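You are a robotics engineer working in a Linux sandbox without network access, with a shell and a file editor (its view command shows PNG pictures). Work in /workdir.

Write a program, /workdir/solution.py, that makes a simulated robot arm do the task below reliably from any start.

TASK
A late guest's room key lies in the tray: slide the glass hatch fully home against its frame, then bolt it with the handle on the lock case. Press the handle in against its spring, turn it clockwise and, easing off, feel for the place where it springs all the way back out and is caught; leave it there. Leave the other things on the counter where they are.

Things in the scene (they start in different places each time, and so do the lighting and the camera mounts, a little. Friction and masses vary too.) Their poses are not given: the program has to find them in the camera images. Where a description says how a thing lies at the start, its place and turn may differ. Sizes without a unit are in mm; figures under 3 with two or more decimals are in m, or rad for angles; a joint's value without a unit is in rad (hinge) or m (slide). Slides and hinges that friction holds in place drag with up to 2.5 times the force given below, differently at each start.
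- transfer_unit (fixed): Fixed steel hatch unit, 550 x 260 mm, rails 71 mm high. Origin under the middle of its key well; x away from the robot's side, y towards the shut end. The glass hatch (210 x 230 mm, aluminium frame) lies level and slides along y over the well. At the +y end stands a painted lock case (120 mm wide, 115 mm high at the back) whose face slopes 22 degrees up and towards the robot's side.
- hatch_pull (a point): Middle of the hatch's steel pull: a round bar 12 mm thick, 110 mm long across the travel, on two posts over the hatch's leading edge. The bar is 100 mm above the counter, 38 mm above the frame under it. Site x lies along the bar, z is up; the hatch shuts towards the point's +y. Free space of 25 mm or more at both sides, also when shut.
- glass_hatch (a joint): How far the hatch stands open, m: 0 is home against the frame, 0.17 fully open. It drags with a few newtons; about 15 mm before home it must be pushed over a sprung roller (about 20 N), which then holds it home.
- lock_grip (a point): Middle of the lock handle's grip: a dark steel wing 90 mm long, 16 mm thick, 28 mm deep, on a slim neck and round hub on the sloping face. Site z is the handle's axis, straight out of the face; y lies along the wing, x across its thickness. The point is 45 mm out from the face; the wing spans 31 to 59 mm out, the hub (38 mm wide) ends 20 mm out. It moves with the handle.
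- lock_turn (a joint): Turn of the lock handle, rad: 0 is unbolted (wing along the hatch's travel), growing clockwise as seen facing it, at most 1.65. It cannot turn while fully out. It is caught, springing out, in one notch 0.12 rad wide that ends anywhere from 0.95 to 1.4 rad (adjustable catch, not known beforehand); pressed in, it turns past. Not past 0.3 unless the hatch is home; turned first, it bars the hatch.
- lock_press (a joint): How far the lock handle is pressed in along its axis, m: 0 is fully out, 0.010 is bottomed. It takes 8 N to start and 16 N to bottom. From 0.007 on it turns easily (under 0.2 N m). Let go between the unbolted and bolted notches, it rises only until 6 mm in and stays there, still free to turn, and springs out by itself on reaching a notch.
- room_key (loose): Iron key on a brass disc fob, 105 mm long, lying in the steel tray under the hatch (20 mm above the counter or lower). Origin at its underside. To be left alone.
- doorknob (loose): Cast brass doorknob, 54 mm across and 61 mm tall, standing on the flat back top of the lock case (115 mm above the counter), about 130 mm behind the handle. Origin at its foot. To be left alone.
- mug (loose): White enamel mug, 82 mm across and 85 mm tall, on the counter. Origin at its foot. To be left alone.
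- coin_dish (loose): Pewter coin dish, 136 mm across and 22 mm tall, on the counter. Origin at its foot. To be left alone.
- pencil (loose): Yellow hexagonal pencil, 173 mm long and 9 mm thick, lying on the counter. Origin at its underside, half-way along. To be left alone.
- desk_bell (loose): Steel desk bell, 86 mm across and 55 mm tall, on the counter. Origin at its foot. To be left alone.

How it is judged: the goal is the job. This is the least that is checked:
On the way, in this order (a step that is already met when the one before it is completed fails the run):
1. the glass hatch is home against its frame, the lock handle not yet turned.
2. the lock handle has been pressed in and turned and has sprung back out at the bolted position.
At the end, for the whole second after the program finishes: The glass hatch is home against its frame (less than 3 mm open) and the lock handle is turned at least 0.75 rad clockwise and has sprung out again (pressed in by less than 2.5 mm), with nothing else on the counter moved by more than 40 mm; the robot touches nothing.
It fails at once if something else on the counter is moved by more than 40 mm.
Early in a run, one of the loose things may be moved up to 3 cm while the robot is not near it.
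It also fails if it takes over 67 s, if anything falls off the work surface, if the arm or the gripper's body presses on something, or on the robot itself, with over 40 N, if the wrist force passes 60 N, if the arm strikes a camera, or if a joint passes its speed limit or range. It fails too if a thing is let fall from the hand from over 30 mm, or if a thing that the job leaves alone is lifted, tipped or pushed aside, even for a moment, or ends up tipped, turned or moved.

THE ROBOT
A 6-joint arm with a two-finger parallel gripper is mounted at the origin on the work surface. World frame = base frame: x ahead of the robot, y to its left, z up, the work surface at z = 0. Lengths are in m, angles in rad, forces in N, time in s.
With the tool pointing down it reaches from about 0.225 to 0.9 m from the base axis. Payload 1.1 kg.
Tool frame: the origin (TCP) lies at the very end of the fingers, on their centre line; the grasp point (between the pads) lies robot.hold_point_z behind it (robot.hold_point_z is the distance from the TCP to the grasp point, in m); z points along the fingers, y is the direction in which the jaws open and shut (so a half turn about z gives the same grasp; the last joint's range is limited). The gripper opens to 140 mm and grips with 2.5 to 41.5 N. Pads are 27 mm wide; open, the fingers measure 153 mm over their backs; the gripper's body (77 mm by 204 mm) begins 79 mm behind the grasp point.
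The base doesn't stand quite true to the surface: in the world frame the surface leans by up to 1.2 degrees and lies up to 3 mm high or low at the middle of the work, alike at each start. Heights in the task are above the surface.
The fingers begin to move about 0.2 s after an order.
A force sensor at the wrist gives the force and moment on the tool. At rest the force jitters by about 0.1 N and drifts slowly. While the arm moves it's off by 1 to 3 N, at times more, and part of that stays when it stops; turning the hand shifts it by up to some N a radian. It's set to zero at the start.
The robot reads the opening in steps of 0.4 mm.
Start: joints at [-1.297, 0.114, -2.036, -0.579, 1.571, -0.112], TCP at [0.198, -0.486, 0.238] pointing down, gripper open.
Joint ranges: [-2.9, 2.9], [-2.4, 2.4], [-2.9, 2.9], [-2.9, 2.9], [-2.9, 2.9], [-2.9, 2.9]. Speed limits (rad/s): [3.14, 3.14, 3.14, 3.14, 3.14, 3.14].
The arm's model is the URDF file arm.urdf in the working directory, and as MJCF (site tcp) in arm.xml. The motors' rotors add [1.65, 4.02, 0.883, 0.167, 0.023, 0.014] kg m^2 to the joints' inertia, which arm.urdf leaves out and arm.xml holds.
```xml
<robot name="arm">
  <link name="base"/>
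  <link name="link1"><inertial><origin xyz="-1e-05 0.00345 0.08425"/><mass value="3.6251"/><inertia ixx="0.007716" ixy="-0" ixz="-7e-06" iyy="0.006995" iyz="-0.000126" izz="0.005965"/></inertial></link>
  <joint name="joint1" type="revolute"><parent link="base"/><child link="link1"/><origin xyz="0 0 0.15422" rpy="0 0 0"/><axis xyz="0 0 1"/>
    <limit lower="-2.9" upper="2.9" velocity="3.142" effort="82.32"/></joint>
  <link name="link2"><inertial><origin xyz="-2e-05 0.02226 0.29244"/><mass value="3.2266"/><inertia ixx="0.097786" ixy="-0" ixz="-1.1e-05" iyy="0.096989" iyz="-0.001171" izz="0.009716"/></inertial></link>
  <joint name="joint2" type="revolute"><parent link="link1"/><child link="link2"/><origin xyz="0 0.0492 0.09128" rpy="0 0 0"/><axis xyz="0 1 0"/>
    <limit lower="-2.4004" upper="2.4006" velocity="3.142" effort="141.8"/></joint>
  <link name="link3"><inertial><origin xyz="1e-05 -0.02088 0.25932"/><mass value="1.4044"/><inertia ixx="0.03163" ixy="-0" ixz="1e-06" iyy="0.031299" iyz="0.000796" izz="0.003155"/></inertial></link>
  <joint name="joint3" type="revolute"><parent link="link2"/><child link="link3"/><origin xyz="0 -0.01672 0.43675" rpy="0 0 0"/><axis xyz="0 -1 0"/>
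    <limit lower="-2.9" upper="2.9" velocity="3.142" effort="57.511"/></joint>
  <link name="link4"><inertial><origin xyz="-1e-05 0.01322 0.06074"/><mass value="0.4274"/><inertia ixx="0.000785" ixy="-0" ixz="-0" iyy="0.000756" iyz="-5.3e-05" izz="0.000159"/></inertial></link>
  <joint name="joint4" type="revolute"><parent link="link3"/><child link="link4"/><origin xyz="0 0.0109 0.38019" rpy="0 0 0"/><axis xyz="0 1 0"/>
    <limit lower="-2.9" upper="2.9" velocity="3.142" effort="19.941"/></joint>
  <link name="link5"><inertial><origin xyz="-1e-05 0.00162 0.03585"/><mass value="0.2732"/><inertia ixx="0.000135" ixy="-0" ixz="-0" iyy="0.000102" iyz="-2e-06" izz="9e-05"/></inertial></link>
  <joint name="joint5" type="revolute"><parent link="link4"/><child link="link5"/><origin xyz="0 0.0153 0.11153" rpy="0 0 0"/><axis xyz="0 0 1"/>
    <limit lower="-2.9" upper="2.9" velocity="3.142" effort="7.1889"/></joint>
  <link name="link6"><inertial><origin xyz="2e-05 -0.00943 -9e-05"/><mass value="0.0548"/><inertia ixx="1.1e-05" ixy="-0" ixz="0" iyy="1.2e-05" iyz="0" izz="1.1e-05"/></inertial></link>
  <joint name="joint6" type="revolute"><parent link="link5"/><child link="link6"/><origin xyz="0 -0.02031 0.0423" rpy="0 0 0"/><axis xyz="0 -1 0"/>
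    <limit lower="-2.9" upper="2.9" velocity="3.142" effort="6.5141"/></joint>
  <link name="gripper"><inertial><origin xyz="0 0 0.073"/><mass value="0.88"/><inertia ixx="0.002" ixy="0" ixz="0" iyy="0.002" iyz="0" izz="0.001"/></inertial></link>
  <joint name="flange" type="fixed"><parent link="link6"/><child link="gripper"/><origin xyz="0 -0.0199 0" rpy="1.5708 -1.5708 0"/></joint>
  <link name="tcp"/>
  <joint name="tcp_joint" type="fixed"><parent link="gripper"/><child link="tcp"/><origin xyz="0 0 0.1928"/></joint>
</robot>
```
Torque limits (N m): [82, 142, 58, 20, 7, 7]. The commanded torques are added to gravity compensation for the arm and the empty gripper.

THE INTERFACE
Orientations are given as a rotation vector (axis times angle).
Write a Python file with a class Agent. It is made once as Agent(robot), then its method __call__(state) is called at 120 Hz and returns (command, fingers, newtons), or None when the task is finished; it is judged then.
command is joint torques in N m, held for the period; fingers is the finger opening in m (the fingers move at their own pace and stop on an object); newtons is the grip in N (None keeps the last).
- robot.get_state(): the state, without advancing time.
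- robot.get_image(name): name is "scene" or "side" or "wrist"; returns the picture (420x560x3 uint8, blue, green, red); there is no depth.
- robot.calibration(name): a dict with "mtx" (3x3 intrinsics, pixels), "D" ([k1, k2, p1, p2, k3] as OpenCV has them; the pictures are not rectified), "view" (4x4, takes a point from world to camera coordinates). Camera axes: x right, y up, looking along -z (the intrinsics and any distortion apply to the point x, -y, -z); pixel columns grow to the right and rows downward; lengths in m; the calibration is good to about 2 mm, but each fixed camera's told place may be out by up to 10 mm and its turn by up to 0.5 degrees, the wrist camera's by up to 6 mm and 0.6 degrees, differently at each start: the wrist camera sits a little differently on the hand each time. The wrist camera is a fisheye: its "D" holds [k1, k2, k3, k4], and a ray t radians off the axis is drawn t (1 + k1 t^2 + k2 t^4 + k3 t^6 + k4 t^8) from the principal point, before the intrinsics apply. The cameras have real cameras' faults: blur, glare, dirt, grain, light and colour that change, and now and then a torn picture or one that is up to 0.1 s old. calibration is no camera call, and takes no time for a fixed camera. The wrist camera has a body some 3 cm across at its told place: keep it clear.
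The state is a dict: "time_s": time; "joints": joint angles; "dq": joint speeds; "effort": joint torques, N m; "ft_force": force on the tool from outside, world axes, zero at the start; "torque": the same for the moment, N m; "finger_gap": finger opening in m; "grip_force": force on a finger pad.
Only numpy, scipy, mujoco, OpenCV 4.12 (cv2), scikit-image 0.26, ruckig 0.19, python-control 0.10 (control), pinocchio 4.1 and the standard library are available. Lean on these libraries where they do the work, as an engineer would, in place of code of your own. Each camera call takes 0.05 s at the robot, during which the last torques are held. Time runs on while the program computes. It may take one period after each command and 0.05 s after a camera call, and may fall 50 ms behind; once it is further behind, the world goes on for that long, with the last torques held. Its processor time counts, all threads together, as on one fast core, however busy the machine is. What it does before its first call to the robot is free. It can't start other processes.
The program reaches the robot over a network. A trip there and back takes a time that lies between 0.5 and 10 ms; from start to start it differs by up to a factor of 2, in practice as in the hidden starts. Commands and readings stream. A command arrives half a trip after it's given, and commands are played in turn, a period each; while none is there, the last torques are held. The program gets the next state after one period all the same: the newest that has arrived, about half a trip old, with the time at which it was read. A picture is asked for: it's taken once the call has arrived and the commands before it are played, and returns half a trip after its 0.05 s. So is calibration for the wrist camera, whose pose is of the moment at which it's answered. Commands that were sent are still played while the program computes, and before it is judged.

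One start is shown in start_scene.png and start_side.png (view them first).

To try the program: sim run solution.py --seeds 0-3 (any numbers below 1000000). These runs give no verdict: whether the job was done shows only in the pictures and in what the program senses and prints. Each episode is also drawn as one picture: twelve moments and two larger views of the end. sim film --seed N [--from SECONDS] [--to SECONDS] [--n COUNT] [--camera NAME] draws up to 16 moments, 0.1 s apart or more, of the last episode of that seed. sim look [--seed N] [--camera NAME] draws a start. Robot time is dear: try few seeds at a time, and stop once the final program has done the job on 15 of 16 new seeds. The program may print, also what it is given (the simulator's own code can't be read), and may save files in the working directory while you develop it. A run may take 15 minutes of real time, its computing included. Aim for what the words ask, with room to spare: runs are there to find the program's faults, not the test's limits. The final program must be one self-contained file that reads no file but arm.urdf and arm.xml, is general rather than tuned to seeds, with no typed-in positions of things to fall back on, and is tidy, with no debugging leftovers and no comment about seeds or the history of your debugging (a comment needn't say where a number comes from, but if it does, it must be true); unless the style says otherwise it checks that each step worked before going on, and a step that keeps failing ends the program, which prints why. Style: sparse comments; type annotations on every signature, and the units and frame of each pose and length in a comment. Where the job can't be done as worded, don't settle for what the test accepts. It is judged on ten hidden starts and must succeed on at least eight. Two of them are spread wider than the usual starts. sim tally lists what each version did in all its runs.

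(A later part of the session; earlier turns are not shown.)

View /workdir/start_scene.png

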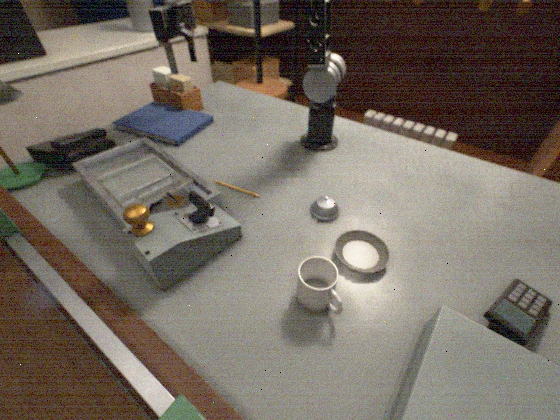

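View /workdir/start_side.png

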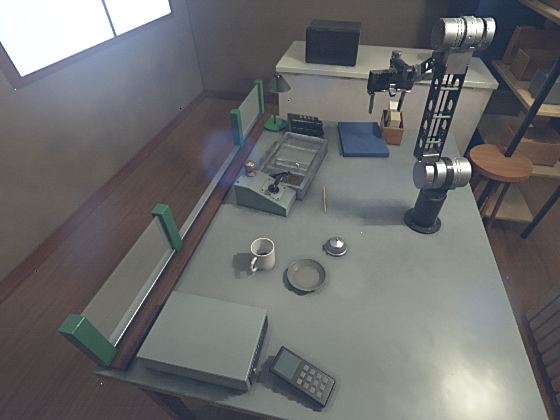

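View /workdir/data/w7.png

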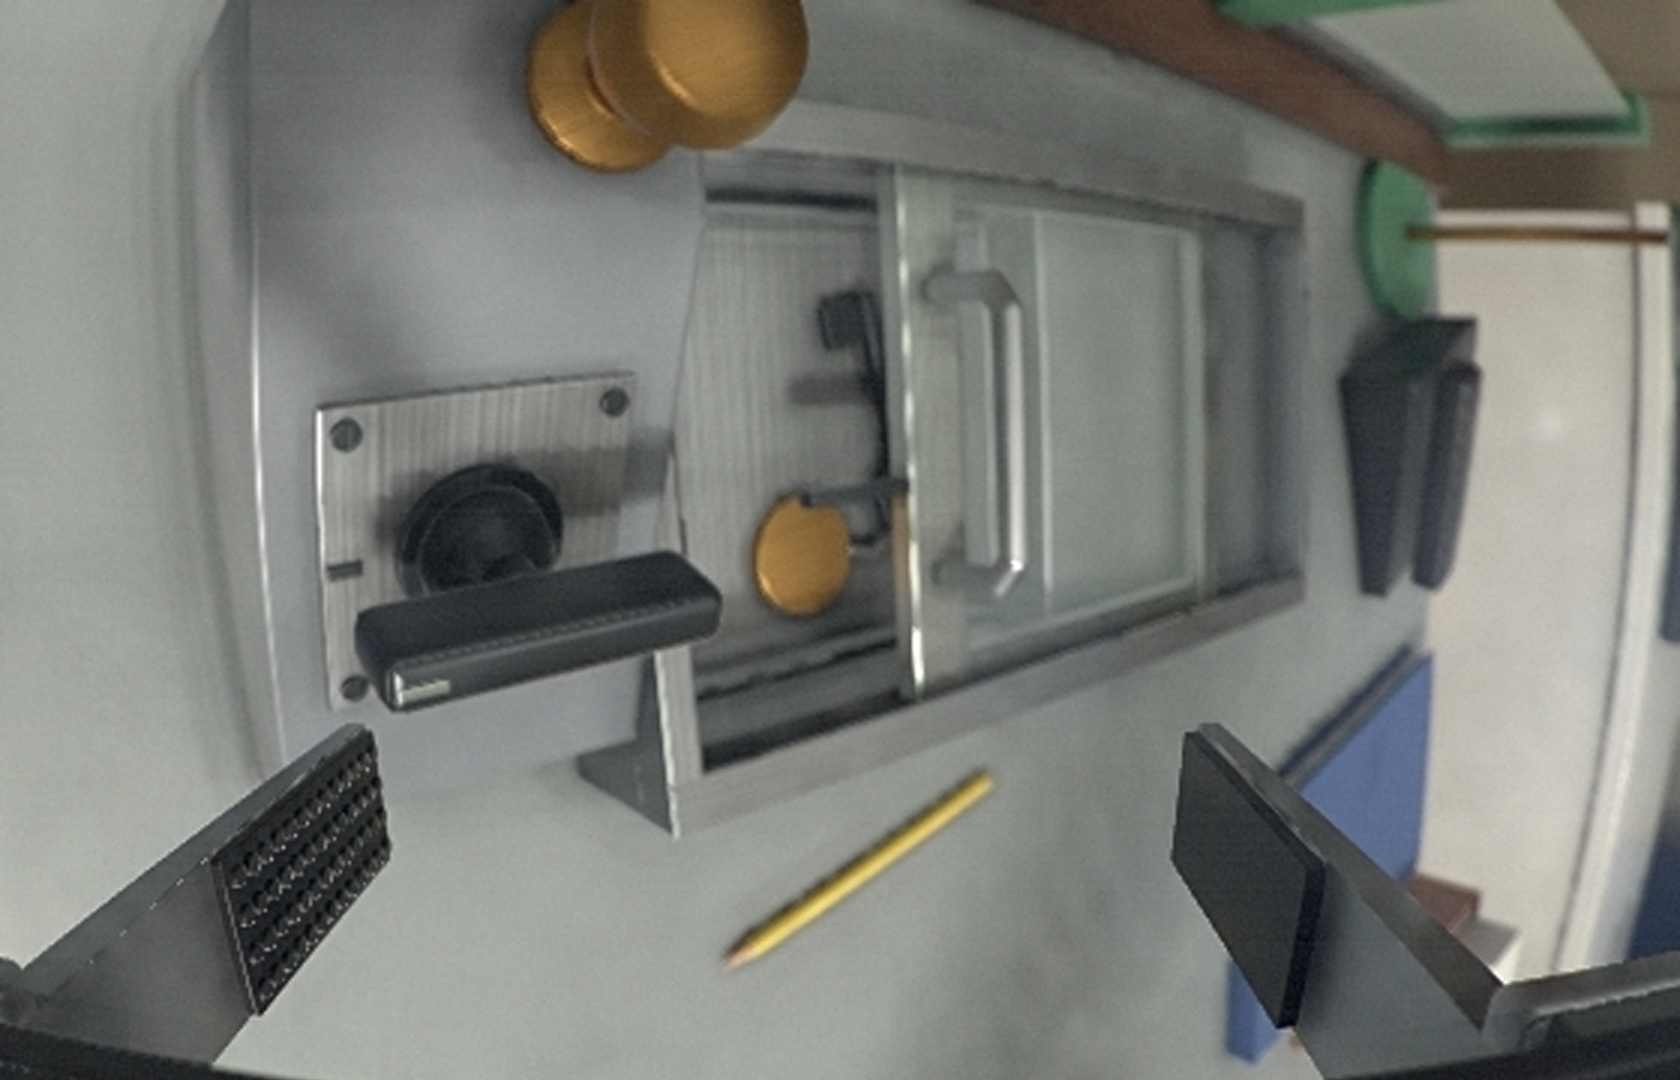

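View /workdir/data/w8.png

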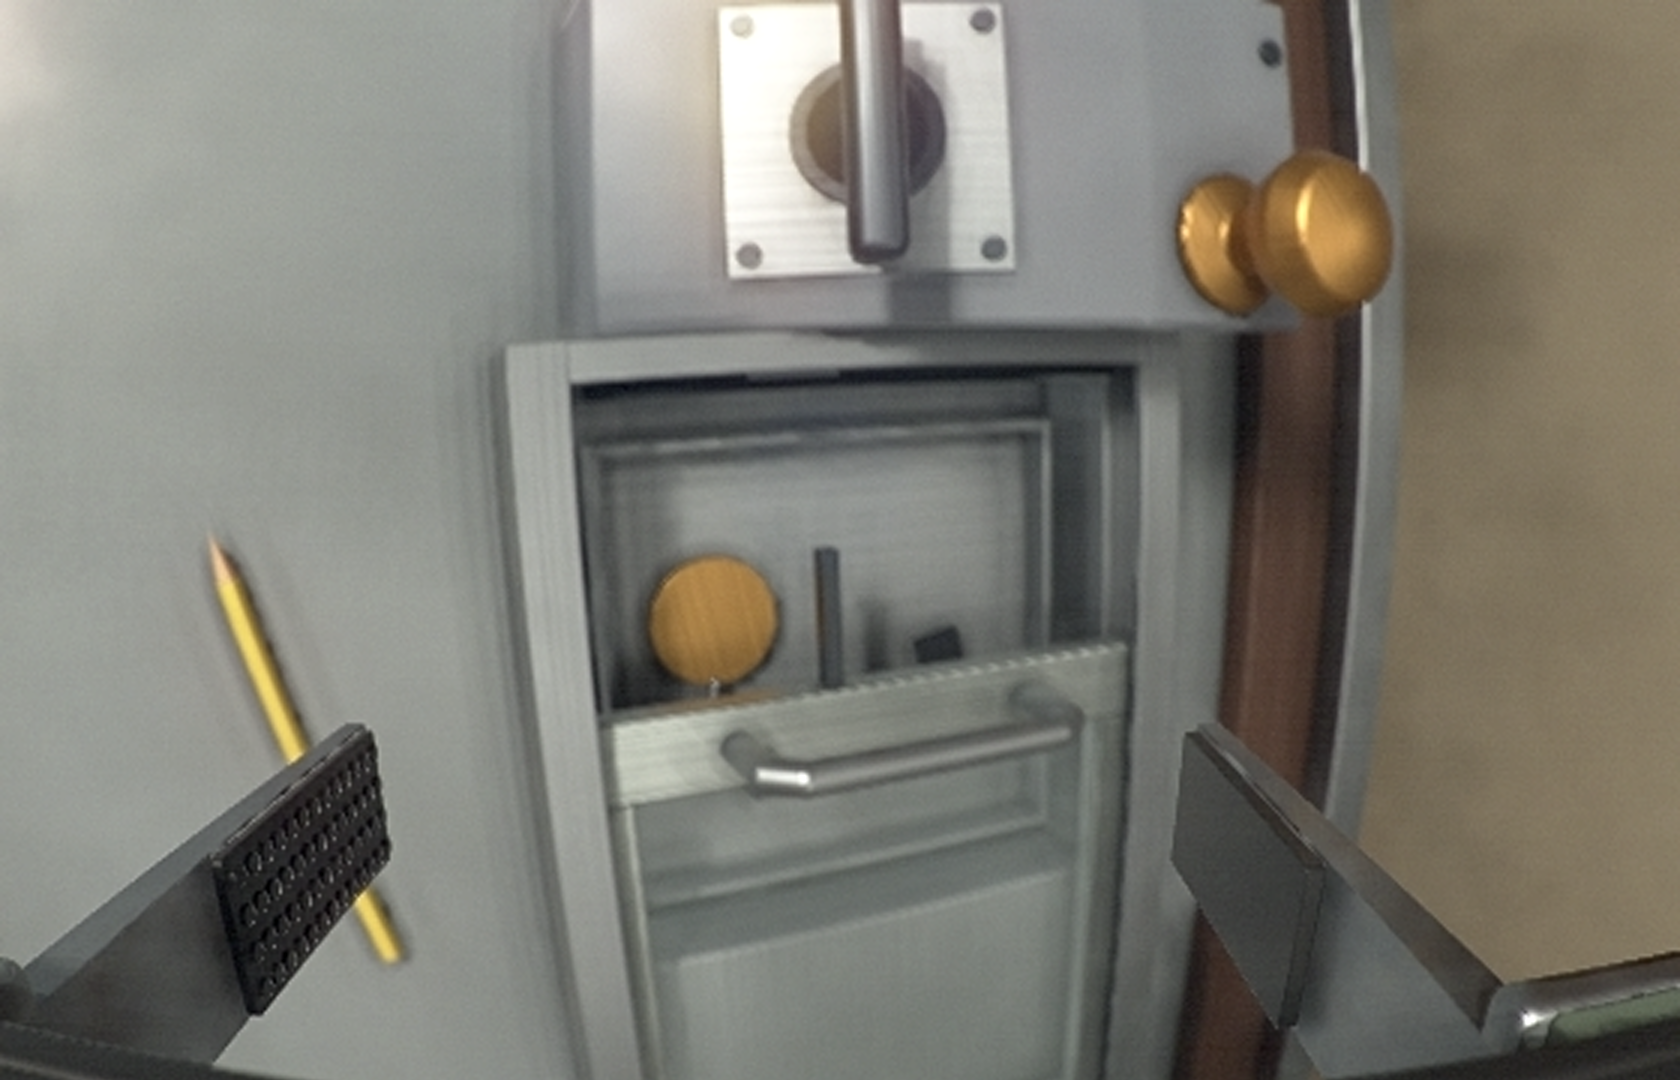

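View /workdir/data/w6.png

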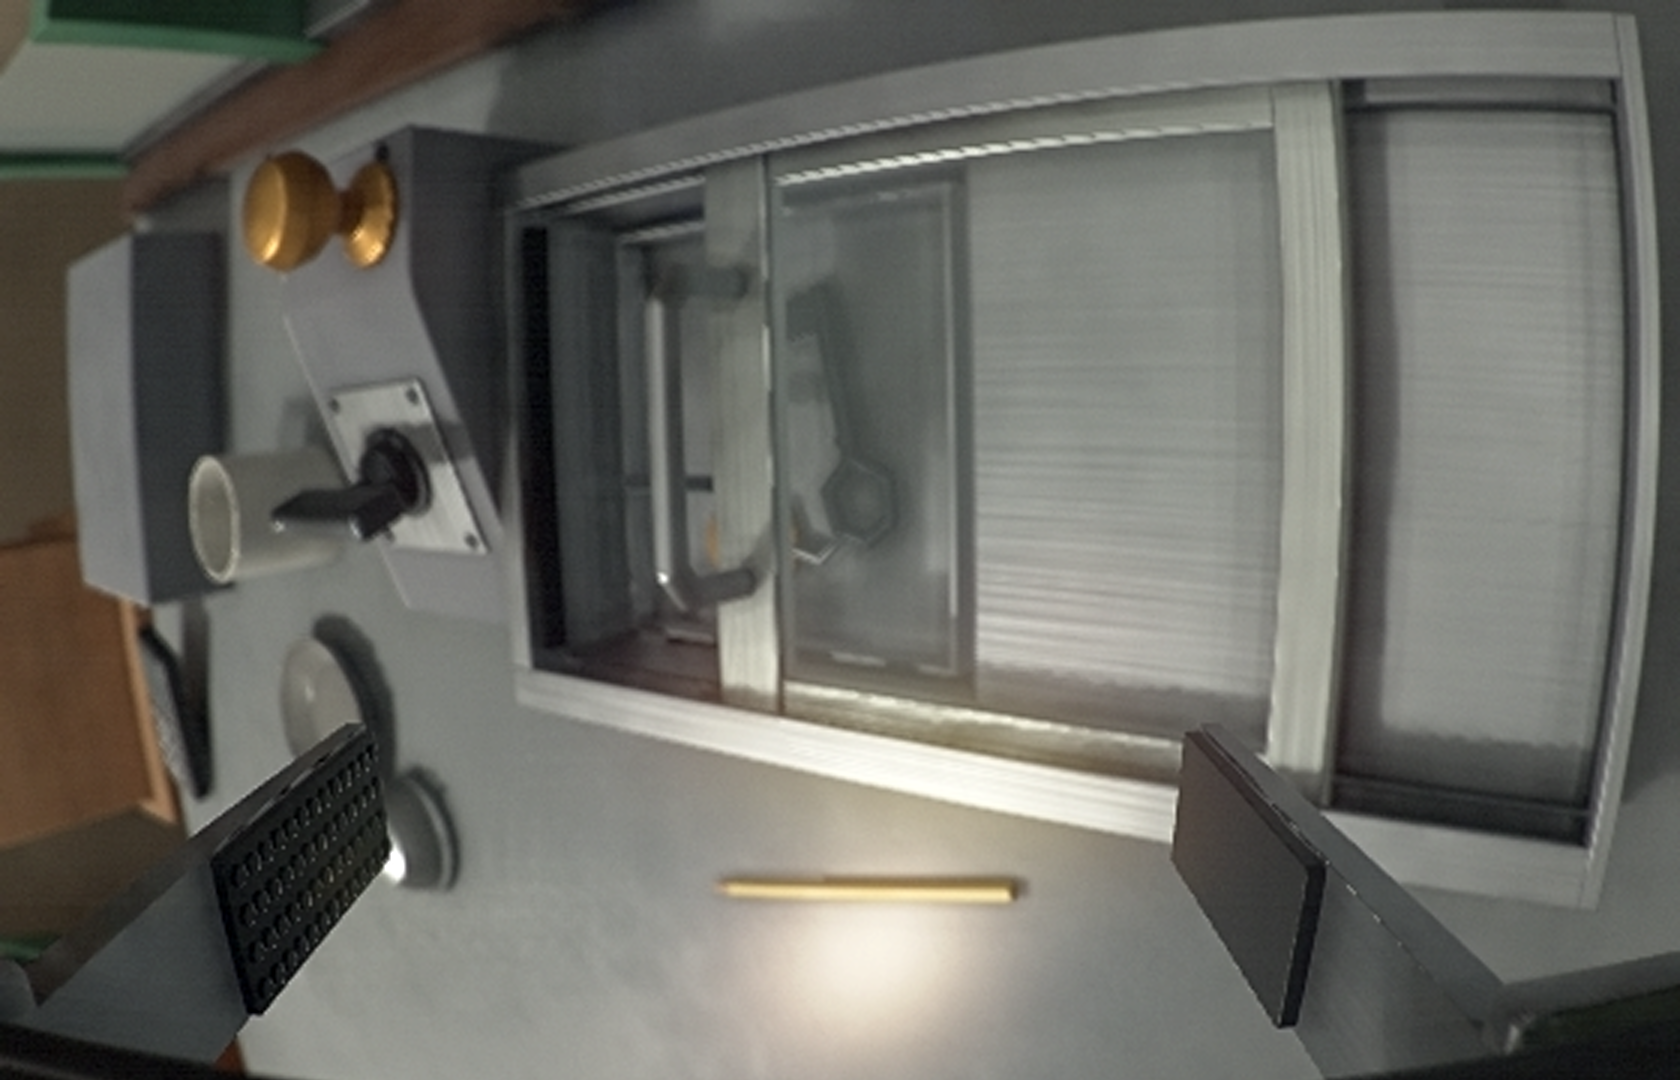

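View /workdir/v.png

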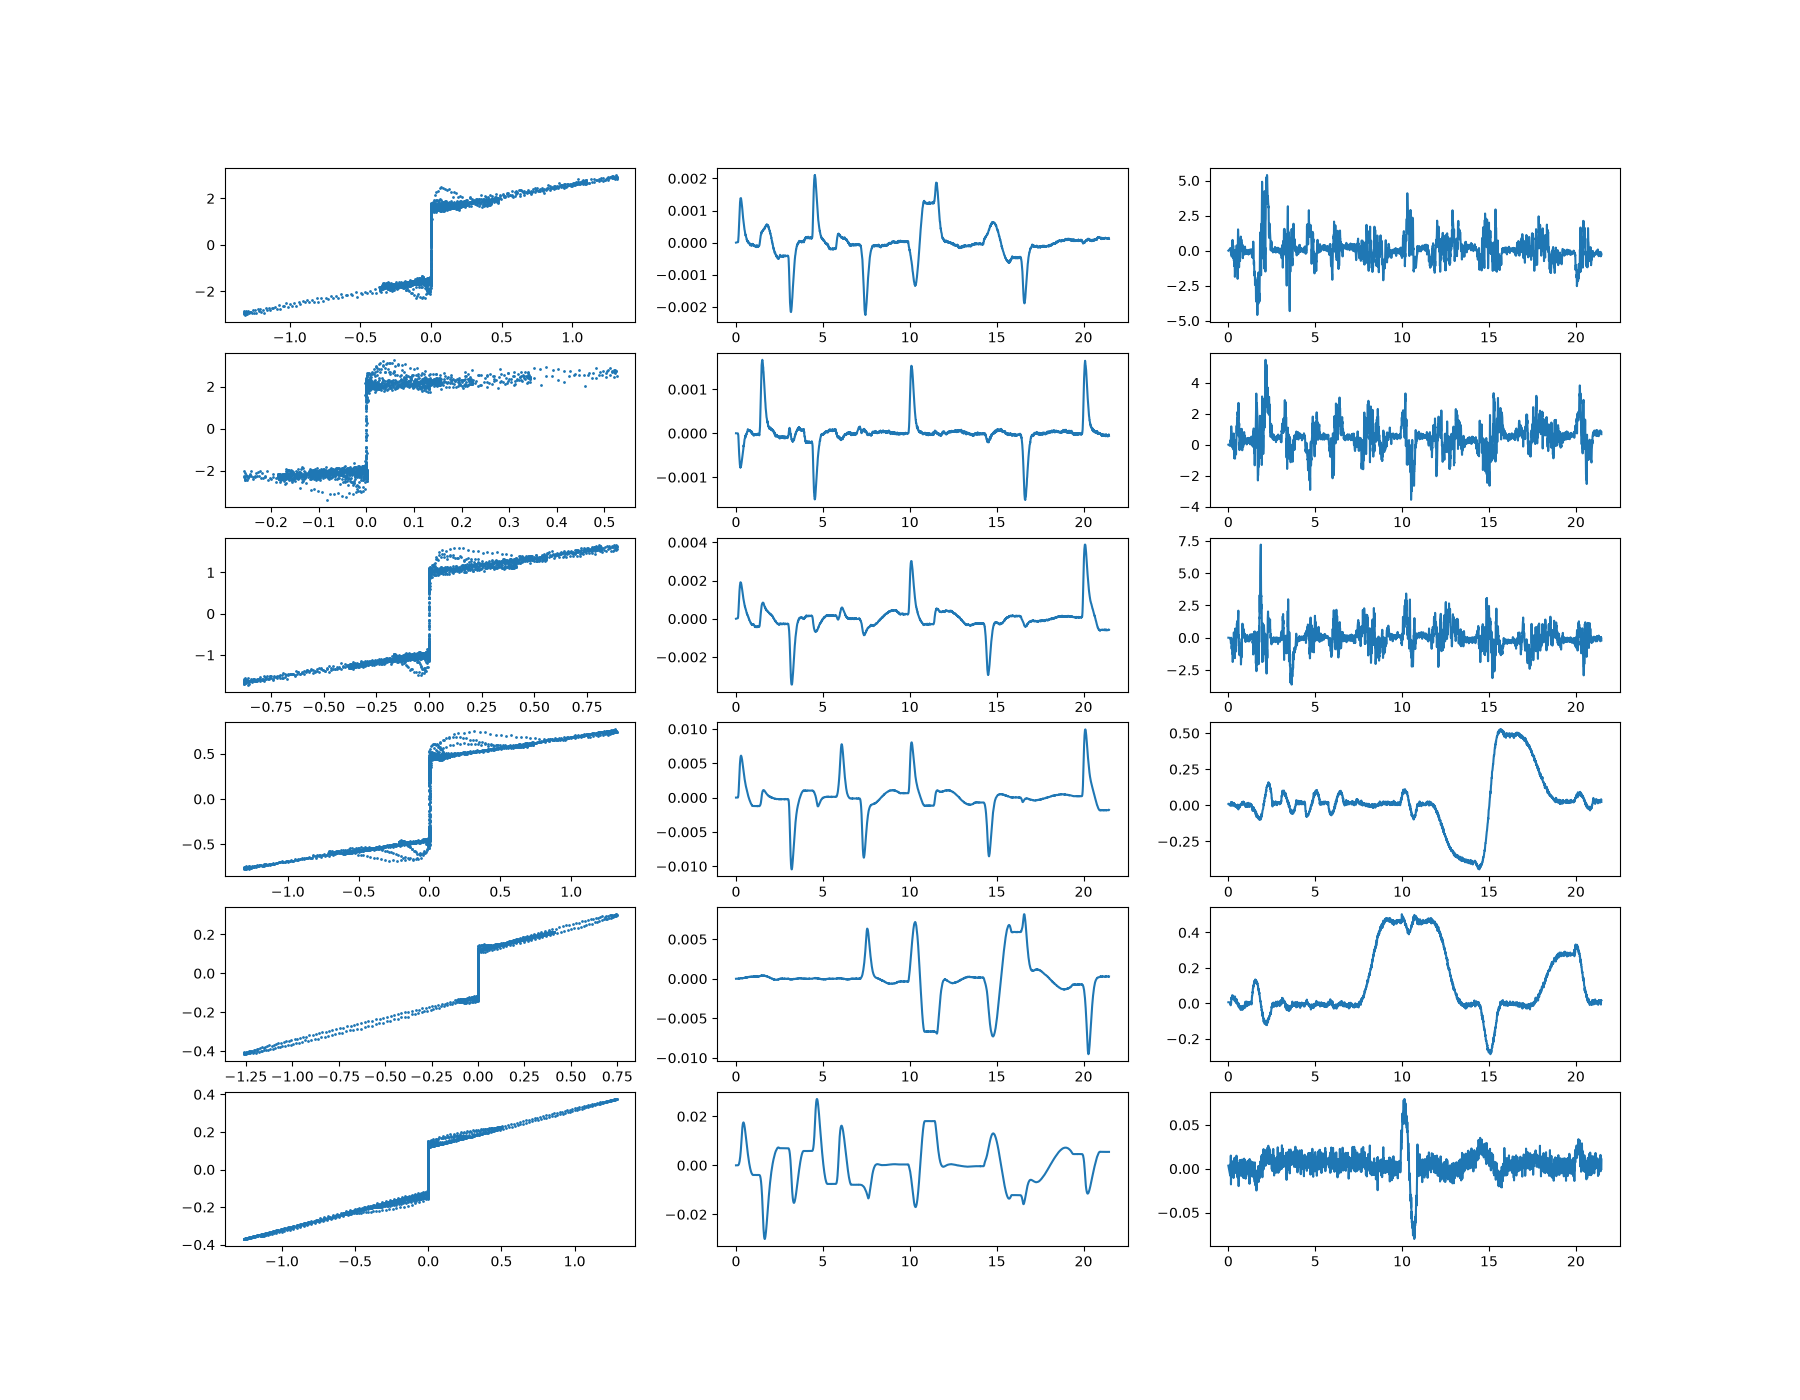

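```bash
cd /workdir; cat > ba.py <<'E'
import pickle,cv2,numpy as np
from scipy.optimize import least_squares
from scipy.spatial.transform import Rotation as Rot
np.set_printoptions(precision=1,suppress=True,linewidth=150)
V,L=pickle.load(open('data/g0.pkl','rb'))
W=[v for v in V if v['name']=='wrist']
O={
'out_nearP':{0:(315,729),3:(597,897),4:(568,640),7:(676,836),8:(506,346),6:(518,702)},
'in_nearP':{0:(332,693),3:(622,851),4:(608,589),7:(703,775),8:(570,384),6:(533,669)},
'in_farP':{0:(297,281),3:(574,281),4:(650,200),8:(1138,366),6:(521,213)},
'out_farP':{0:(277,243),3:(539,227),4:(631,171),8:(1180,330)},
'out_farM':{0:(1212,191),4:(1482,194),7:(1303,200),6:(1635,15),3:(1668,252)},
'out_nearM':{0:(1207,708),4:(1663,594),7:(1304,598),6:(1597,907)},
'in_nearM':{0:(1196,673),6:(1588,848),3:(1627,779),4:(1632,556)},
'in_farM':{0:(1200,229),6:(1620,78),3:(1655,294)},
'pl_farP':{0:(83,452),3:(245,524),7:(316,407),8:(1002,3),6:(324,391)},
'pl_farM':{0:(221,436),3:(475,505),4:(546,263),7:(634,372),8:(1015,269),6:(418,378)},
'pl_nearM':{0:(270,597),3:(529,721),4:(541,479),8:(729,279),6:(487,552)},
'pl_nearP':{4:(333,495),7:(331,709),8:(718,6)},
'sc_farP':{0:(96,466),3:(264,542),4:(357,298),7:(346,435),8:(982,20),6:(335,402)},
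'sc_farM':{0:(212,452),3:(459,527),4:(528,277),7:(614,402),8:(993,247),6:(412,396)},
'sc_nearM':{0:(254,586),3:(508,709),4:(522,460),8:(749,255),6:(471,541)},
'sc_nearP':{4:(346,474),7:(354,688),8:(741,25)},
'case_backM':{0:(224,195),3:(490,149),4:(611,77),6:(410,127)},
'case_backP':{0:(38,238),3:(167,211),4:(361,105),8:(1283,5)},
'case_kneeM':{0:(229,345),3:(497,375),7:(704,205),6:(413,291)},
'case_kneeP':{3:(179,410),4:(325,215),6:(285,313),7:(252,215)},
'case_frontP':{4:(301,603),0:(146,660),6:(408,607)},
'case_frontP0':{4:(349,659)},
'out_nearP0':{4:(611,716),7:(579,770)},
'topscrewP':{0:(61,247),3:(210,224),4:(397,112),8:(1269,53)},
'lead_f_far':{0:(511,254),3:(899,257),4:(884,196),8:(1124,644),6:(705,168)},
'lead_b_far':{0:(571,247),3:(982,255),4:(944,196),6:(765,155)},
'lead_f_near':{0:(537,689),3:(917,838),6:(721,703)},
'lead_b_near':{0:(595,686),3:(994,834),6:(779,713)},
'trail_b_far':{0:(1017,227),3:(1494,277),6:(1336,80),4:(1340,212)},
'trail_f_in':{0:(976,251),3:(1453,298),6:(1272,127),4:(1312,233),7:(1199,232)},
'wing_topP':{0:(56,592),3:(221,733),4:(277,346),7:(395,692),6:(277,524)},
'wing_topM':{0:(193,585),3:(460,727),4:(497,317),7:(712,612),8:(880,250)},
'post_far':{0:(547,347),7:(935,287),8:(1027,699),6:(745,281)},
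'post_near':{0:(573,565),7:(945,572),8:(738,748),6:(750,580)},
'pin_tip':{0:(428,516),3:(773,616),4:(779,409),7:(803,497),8:(826,548)},
'deck_far':{0:(735,262),3:(1173,290),4:(1103,256),6:(968,170)},
'tray_farP':{0:(378,304),3:(665,317),4:(705,280),8:(1048,424),6:(618,238)},
'tray_farM':{0:(702,272),3:(1120,301),4:(1058,272),6:(948,185)},
'tray_nearP':{0:(403,648),8:(597,453)},
}
O={k:v for k,v in O.items() if len(v)>1}
def proj(P,cal,dx):
    c=P@cal['view'][:3,:3].T+cal['view'][:3,3]
    c=Rot.from_rotvec(dx[:3]).apply(c)+dx[3:6]
    c=c*[1,-1,-1];r=np.hypot(c[...,0],c[...,1]);t=np.arctan2(r,c[...,2]);t=t*(1+cal['D'][0]*t*t)
    K=cal['mtx'];return np.stack([K[0,0]*t*c[...,0]/r+K[0,2],K[1,1]*t*c[...,1]/r+K[1,2]],-1)
N=list(O)
def res(x):
    P=x[6:].reshape(-1,3);r=[x[:3]/.02,x[3:6]/.01]
    for p,n in zip(P,N):
        for i,uv in O[n].items(): r.append(proj(p,W[i]['cal'],x)-((np.array(uv)+.5)/3-.5))
    return np.concatenate(r)
x=np.r_[np.zeros(6),np.tile([.6,-.1,.07],len(N))]
x=least_squares(res,x).x;s=least_squares(res,x,loss='soft_l1',f_scale=.5);x=s.x
print(np.degrees(x[:3]),x[3:6]*1e3,np.median(abs(s.fun))*10)
P=dict(zip(N,x[6:].reshape(-1,3)))
ey=P['out_nearP']-P['out_nearM']+P['out_farP']-P['out_farM'];ey/=np.linalg.norm(ey)
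ex=P['out_farP']-P['out_nearP']+P['out_farM']-P['out_nearM'];ex-=ey*(ex@ey);ex/=np.linalg.norm(ex)
R=np.c_[ex,ey,np.cross(ex,ey)];o=(P['in_nearP']+P['in_farP'])/2-R[:,2]*.071
print(Rot.from_matrix(R).as_euler('xyz',degrees=True),o*1e3)
for n in N: print(n,(P[n]-o)@R*1e3,np.array([np.linalg.norm(proj(P[n],W[i]['cal'],x)-((np.array(uv)+.5)/3-.5)) for i,uv in O[n].items()]))
E
python ba.py
```

```text
[-0.2  0.   0.2] [-3.5 -3.6 -1.5] 2.448971091071641
[-0.6  0.5  2. ] [641.5  70.6  -0.4]
out_nearP [-119.5   13.1   71.7] [0.4 0.5 0.5 0.1 0.4 0.5]
in_nearP [-101.1    0.4   71.6] [0.2 0.8 0.3 0.1 0.1 0.4]
in_farP [101.1  -0.4  70.4] [0.7 1.1 1.  0.5 3.4]
out_farP [120.7  11.4  72.2] [0.7 0.2 2.2 1.5]
out_farM [ 120.1 -423.2   71.7] [0.2 0.8 0.2 0.  0.8]
out_nearM [-118.9 -422.6   72.2] [0.2 0.4 0.8 0.1]
in_nearM [-101.6 -415.8   73.2] [0.2 0.2 0.4 3.2]
in_farM [ 102.8 -416.9   68.4] [0.6 0.3 1. ]
pl_farP [ 31.2 117.6 101.2] [0.3 0.2 0.1 0.3 0.6]
pl_farM [ 31.   30.3 101.3] [0.3 0.2 0.1 0.2 0.2 0.4]
pl_nearM [-50.8  29.9  69.5] [0.7 0.7 0.6 0.5 0.4]
pl_nearP [-50.8 117.5  68.4] [0.5 0.2 1.1]
sc_farP [ 23.9 110.7 100.4] [0.1 0.4 0.3 0.5 0.2 1.2]
sc_farM [ 23.8  36.8 100.8] [0.3 0.4 0.4 0.2 0.3 0.1]
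sc_nearM [-45.   36.7  73.3] [0.3 0.1 0.1 0.3 0.2]
sc_nearP [-45.  110.7  73.2] [0.4 0.1 0.2]
case_backM [139.8  14.1 114.6] [0.4 0.3 0.6 0.3]
case_backP [140.7 133.2 116.3] [1.5 1.3 1.4 0.6]
case_kneeM [ 70.9  14.2 114.8] [0.3 1.2 5.1 2.6]
case_kneeP [ 73.4 132.9 114.1] [1.  4.2 0.6 3.5]
case_frontP [-87.9 132.2  50.6] [0.6 0.5 0.7]
out_nearP0 [-117.3   12.3   -1.1] [0.4 0.4]
topscrewP [132.4 114.  115.7] [0.3 0.1 0.3 0.4]
lead_f_far [ 102.3 -107.2   62.7] [1.  0.3 0.8 0.3 0.1]
lead_b_far [ 102.6 -135.3   62.1] [0.8 0.1 0.9 0.3]
lead_f_near [-102.9 -106.3   64.3] [0.3 0.1 0.3]
lead_b_near [-102.8 -134.8   64. ] [0.7 0.1 0.3]
trail_b_far [ 103.4 -334.9   62. ] [0.9 1.4 1.2 0.9]
trail_f_in [  91.6 -315.5   60.6] [0.4 0.7 0.2 1.7 1.4]
wing_topP [-31.1 116.4 136.4] [0.6 1.  0.4 0.5 1. ]
wing_topM [-30.3  31.4 135.4] [1.6 1.1 0.7 1.3 0.5]
post_far [  56.9 -122.9   62.3] [0.3 0.4 1.1 1.5]
post_near [ -53.8 -122.6   62.5] [7.9 0.7 0.8 0.1]
pin_tip [-18.  -58.6  59.4] [0.8 0.6 0.7 1.2 0.4]
deck_far [  90.9 -207.5   41.7] [0.4 0.9 3.5 1. ]
tray_farP [ 88.9 -23.3  27.9] [0.6 0.7 0.3 0.5 0.3]
tray_farM [  88.9 -190.6   27.3] [0.2 0.4 0.3 0.3]
tray_nearP [-87.8 -23.6  32.1] [0.7 0.3]
```

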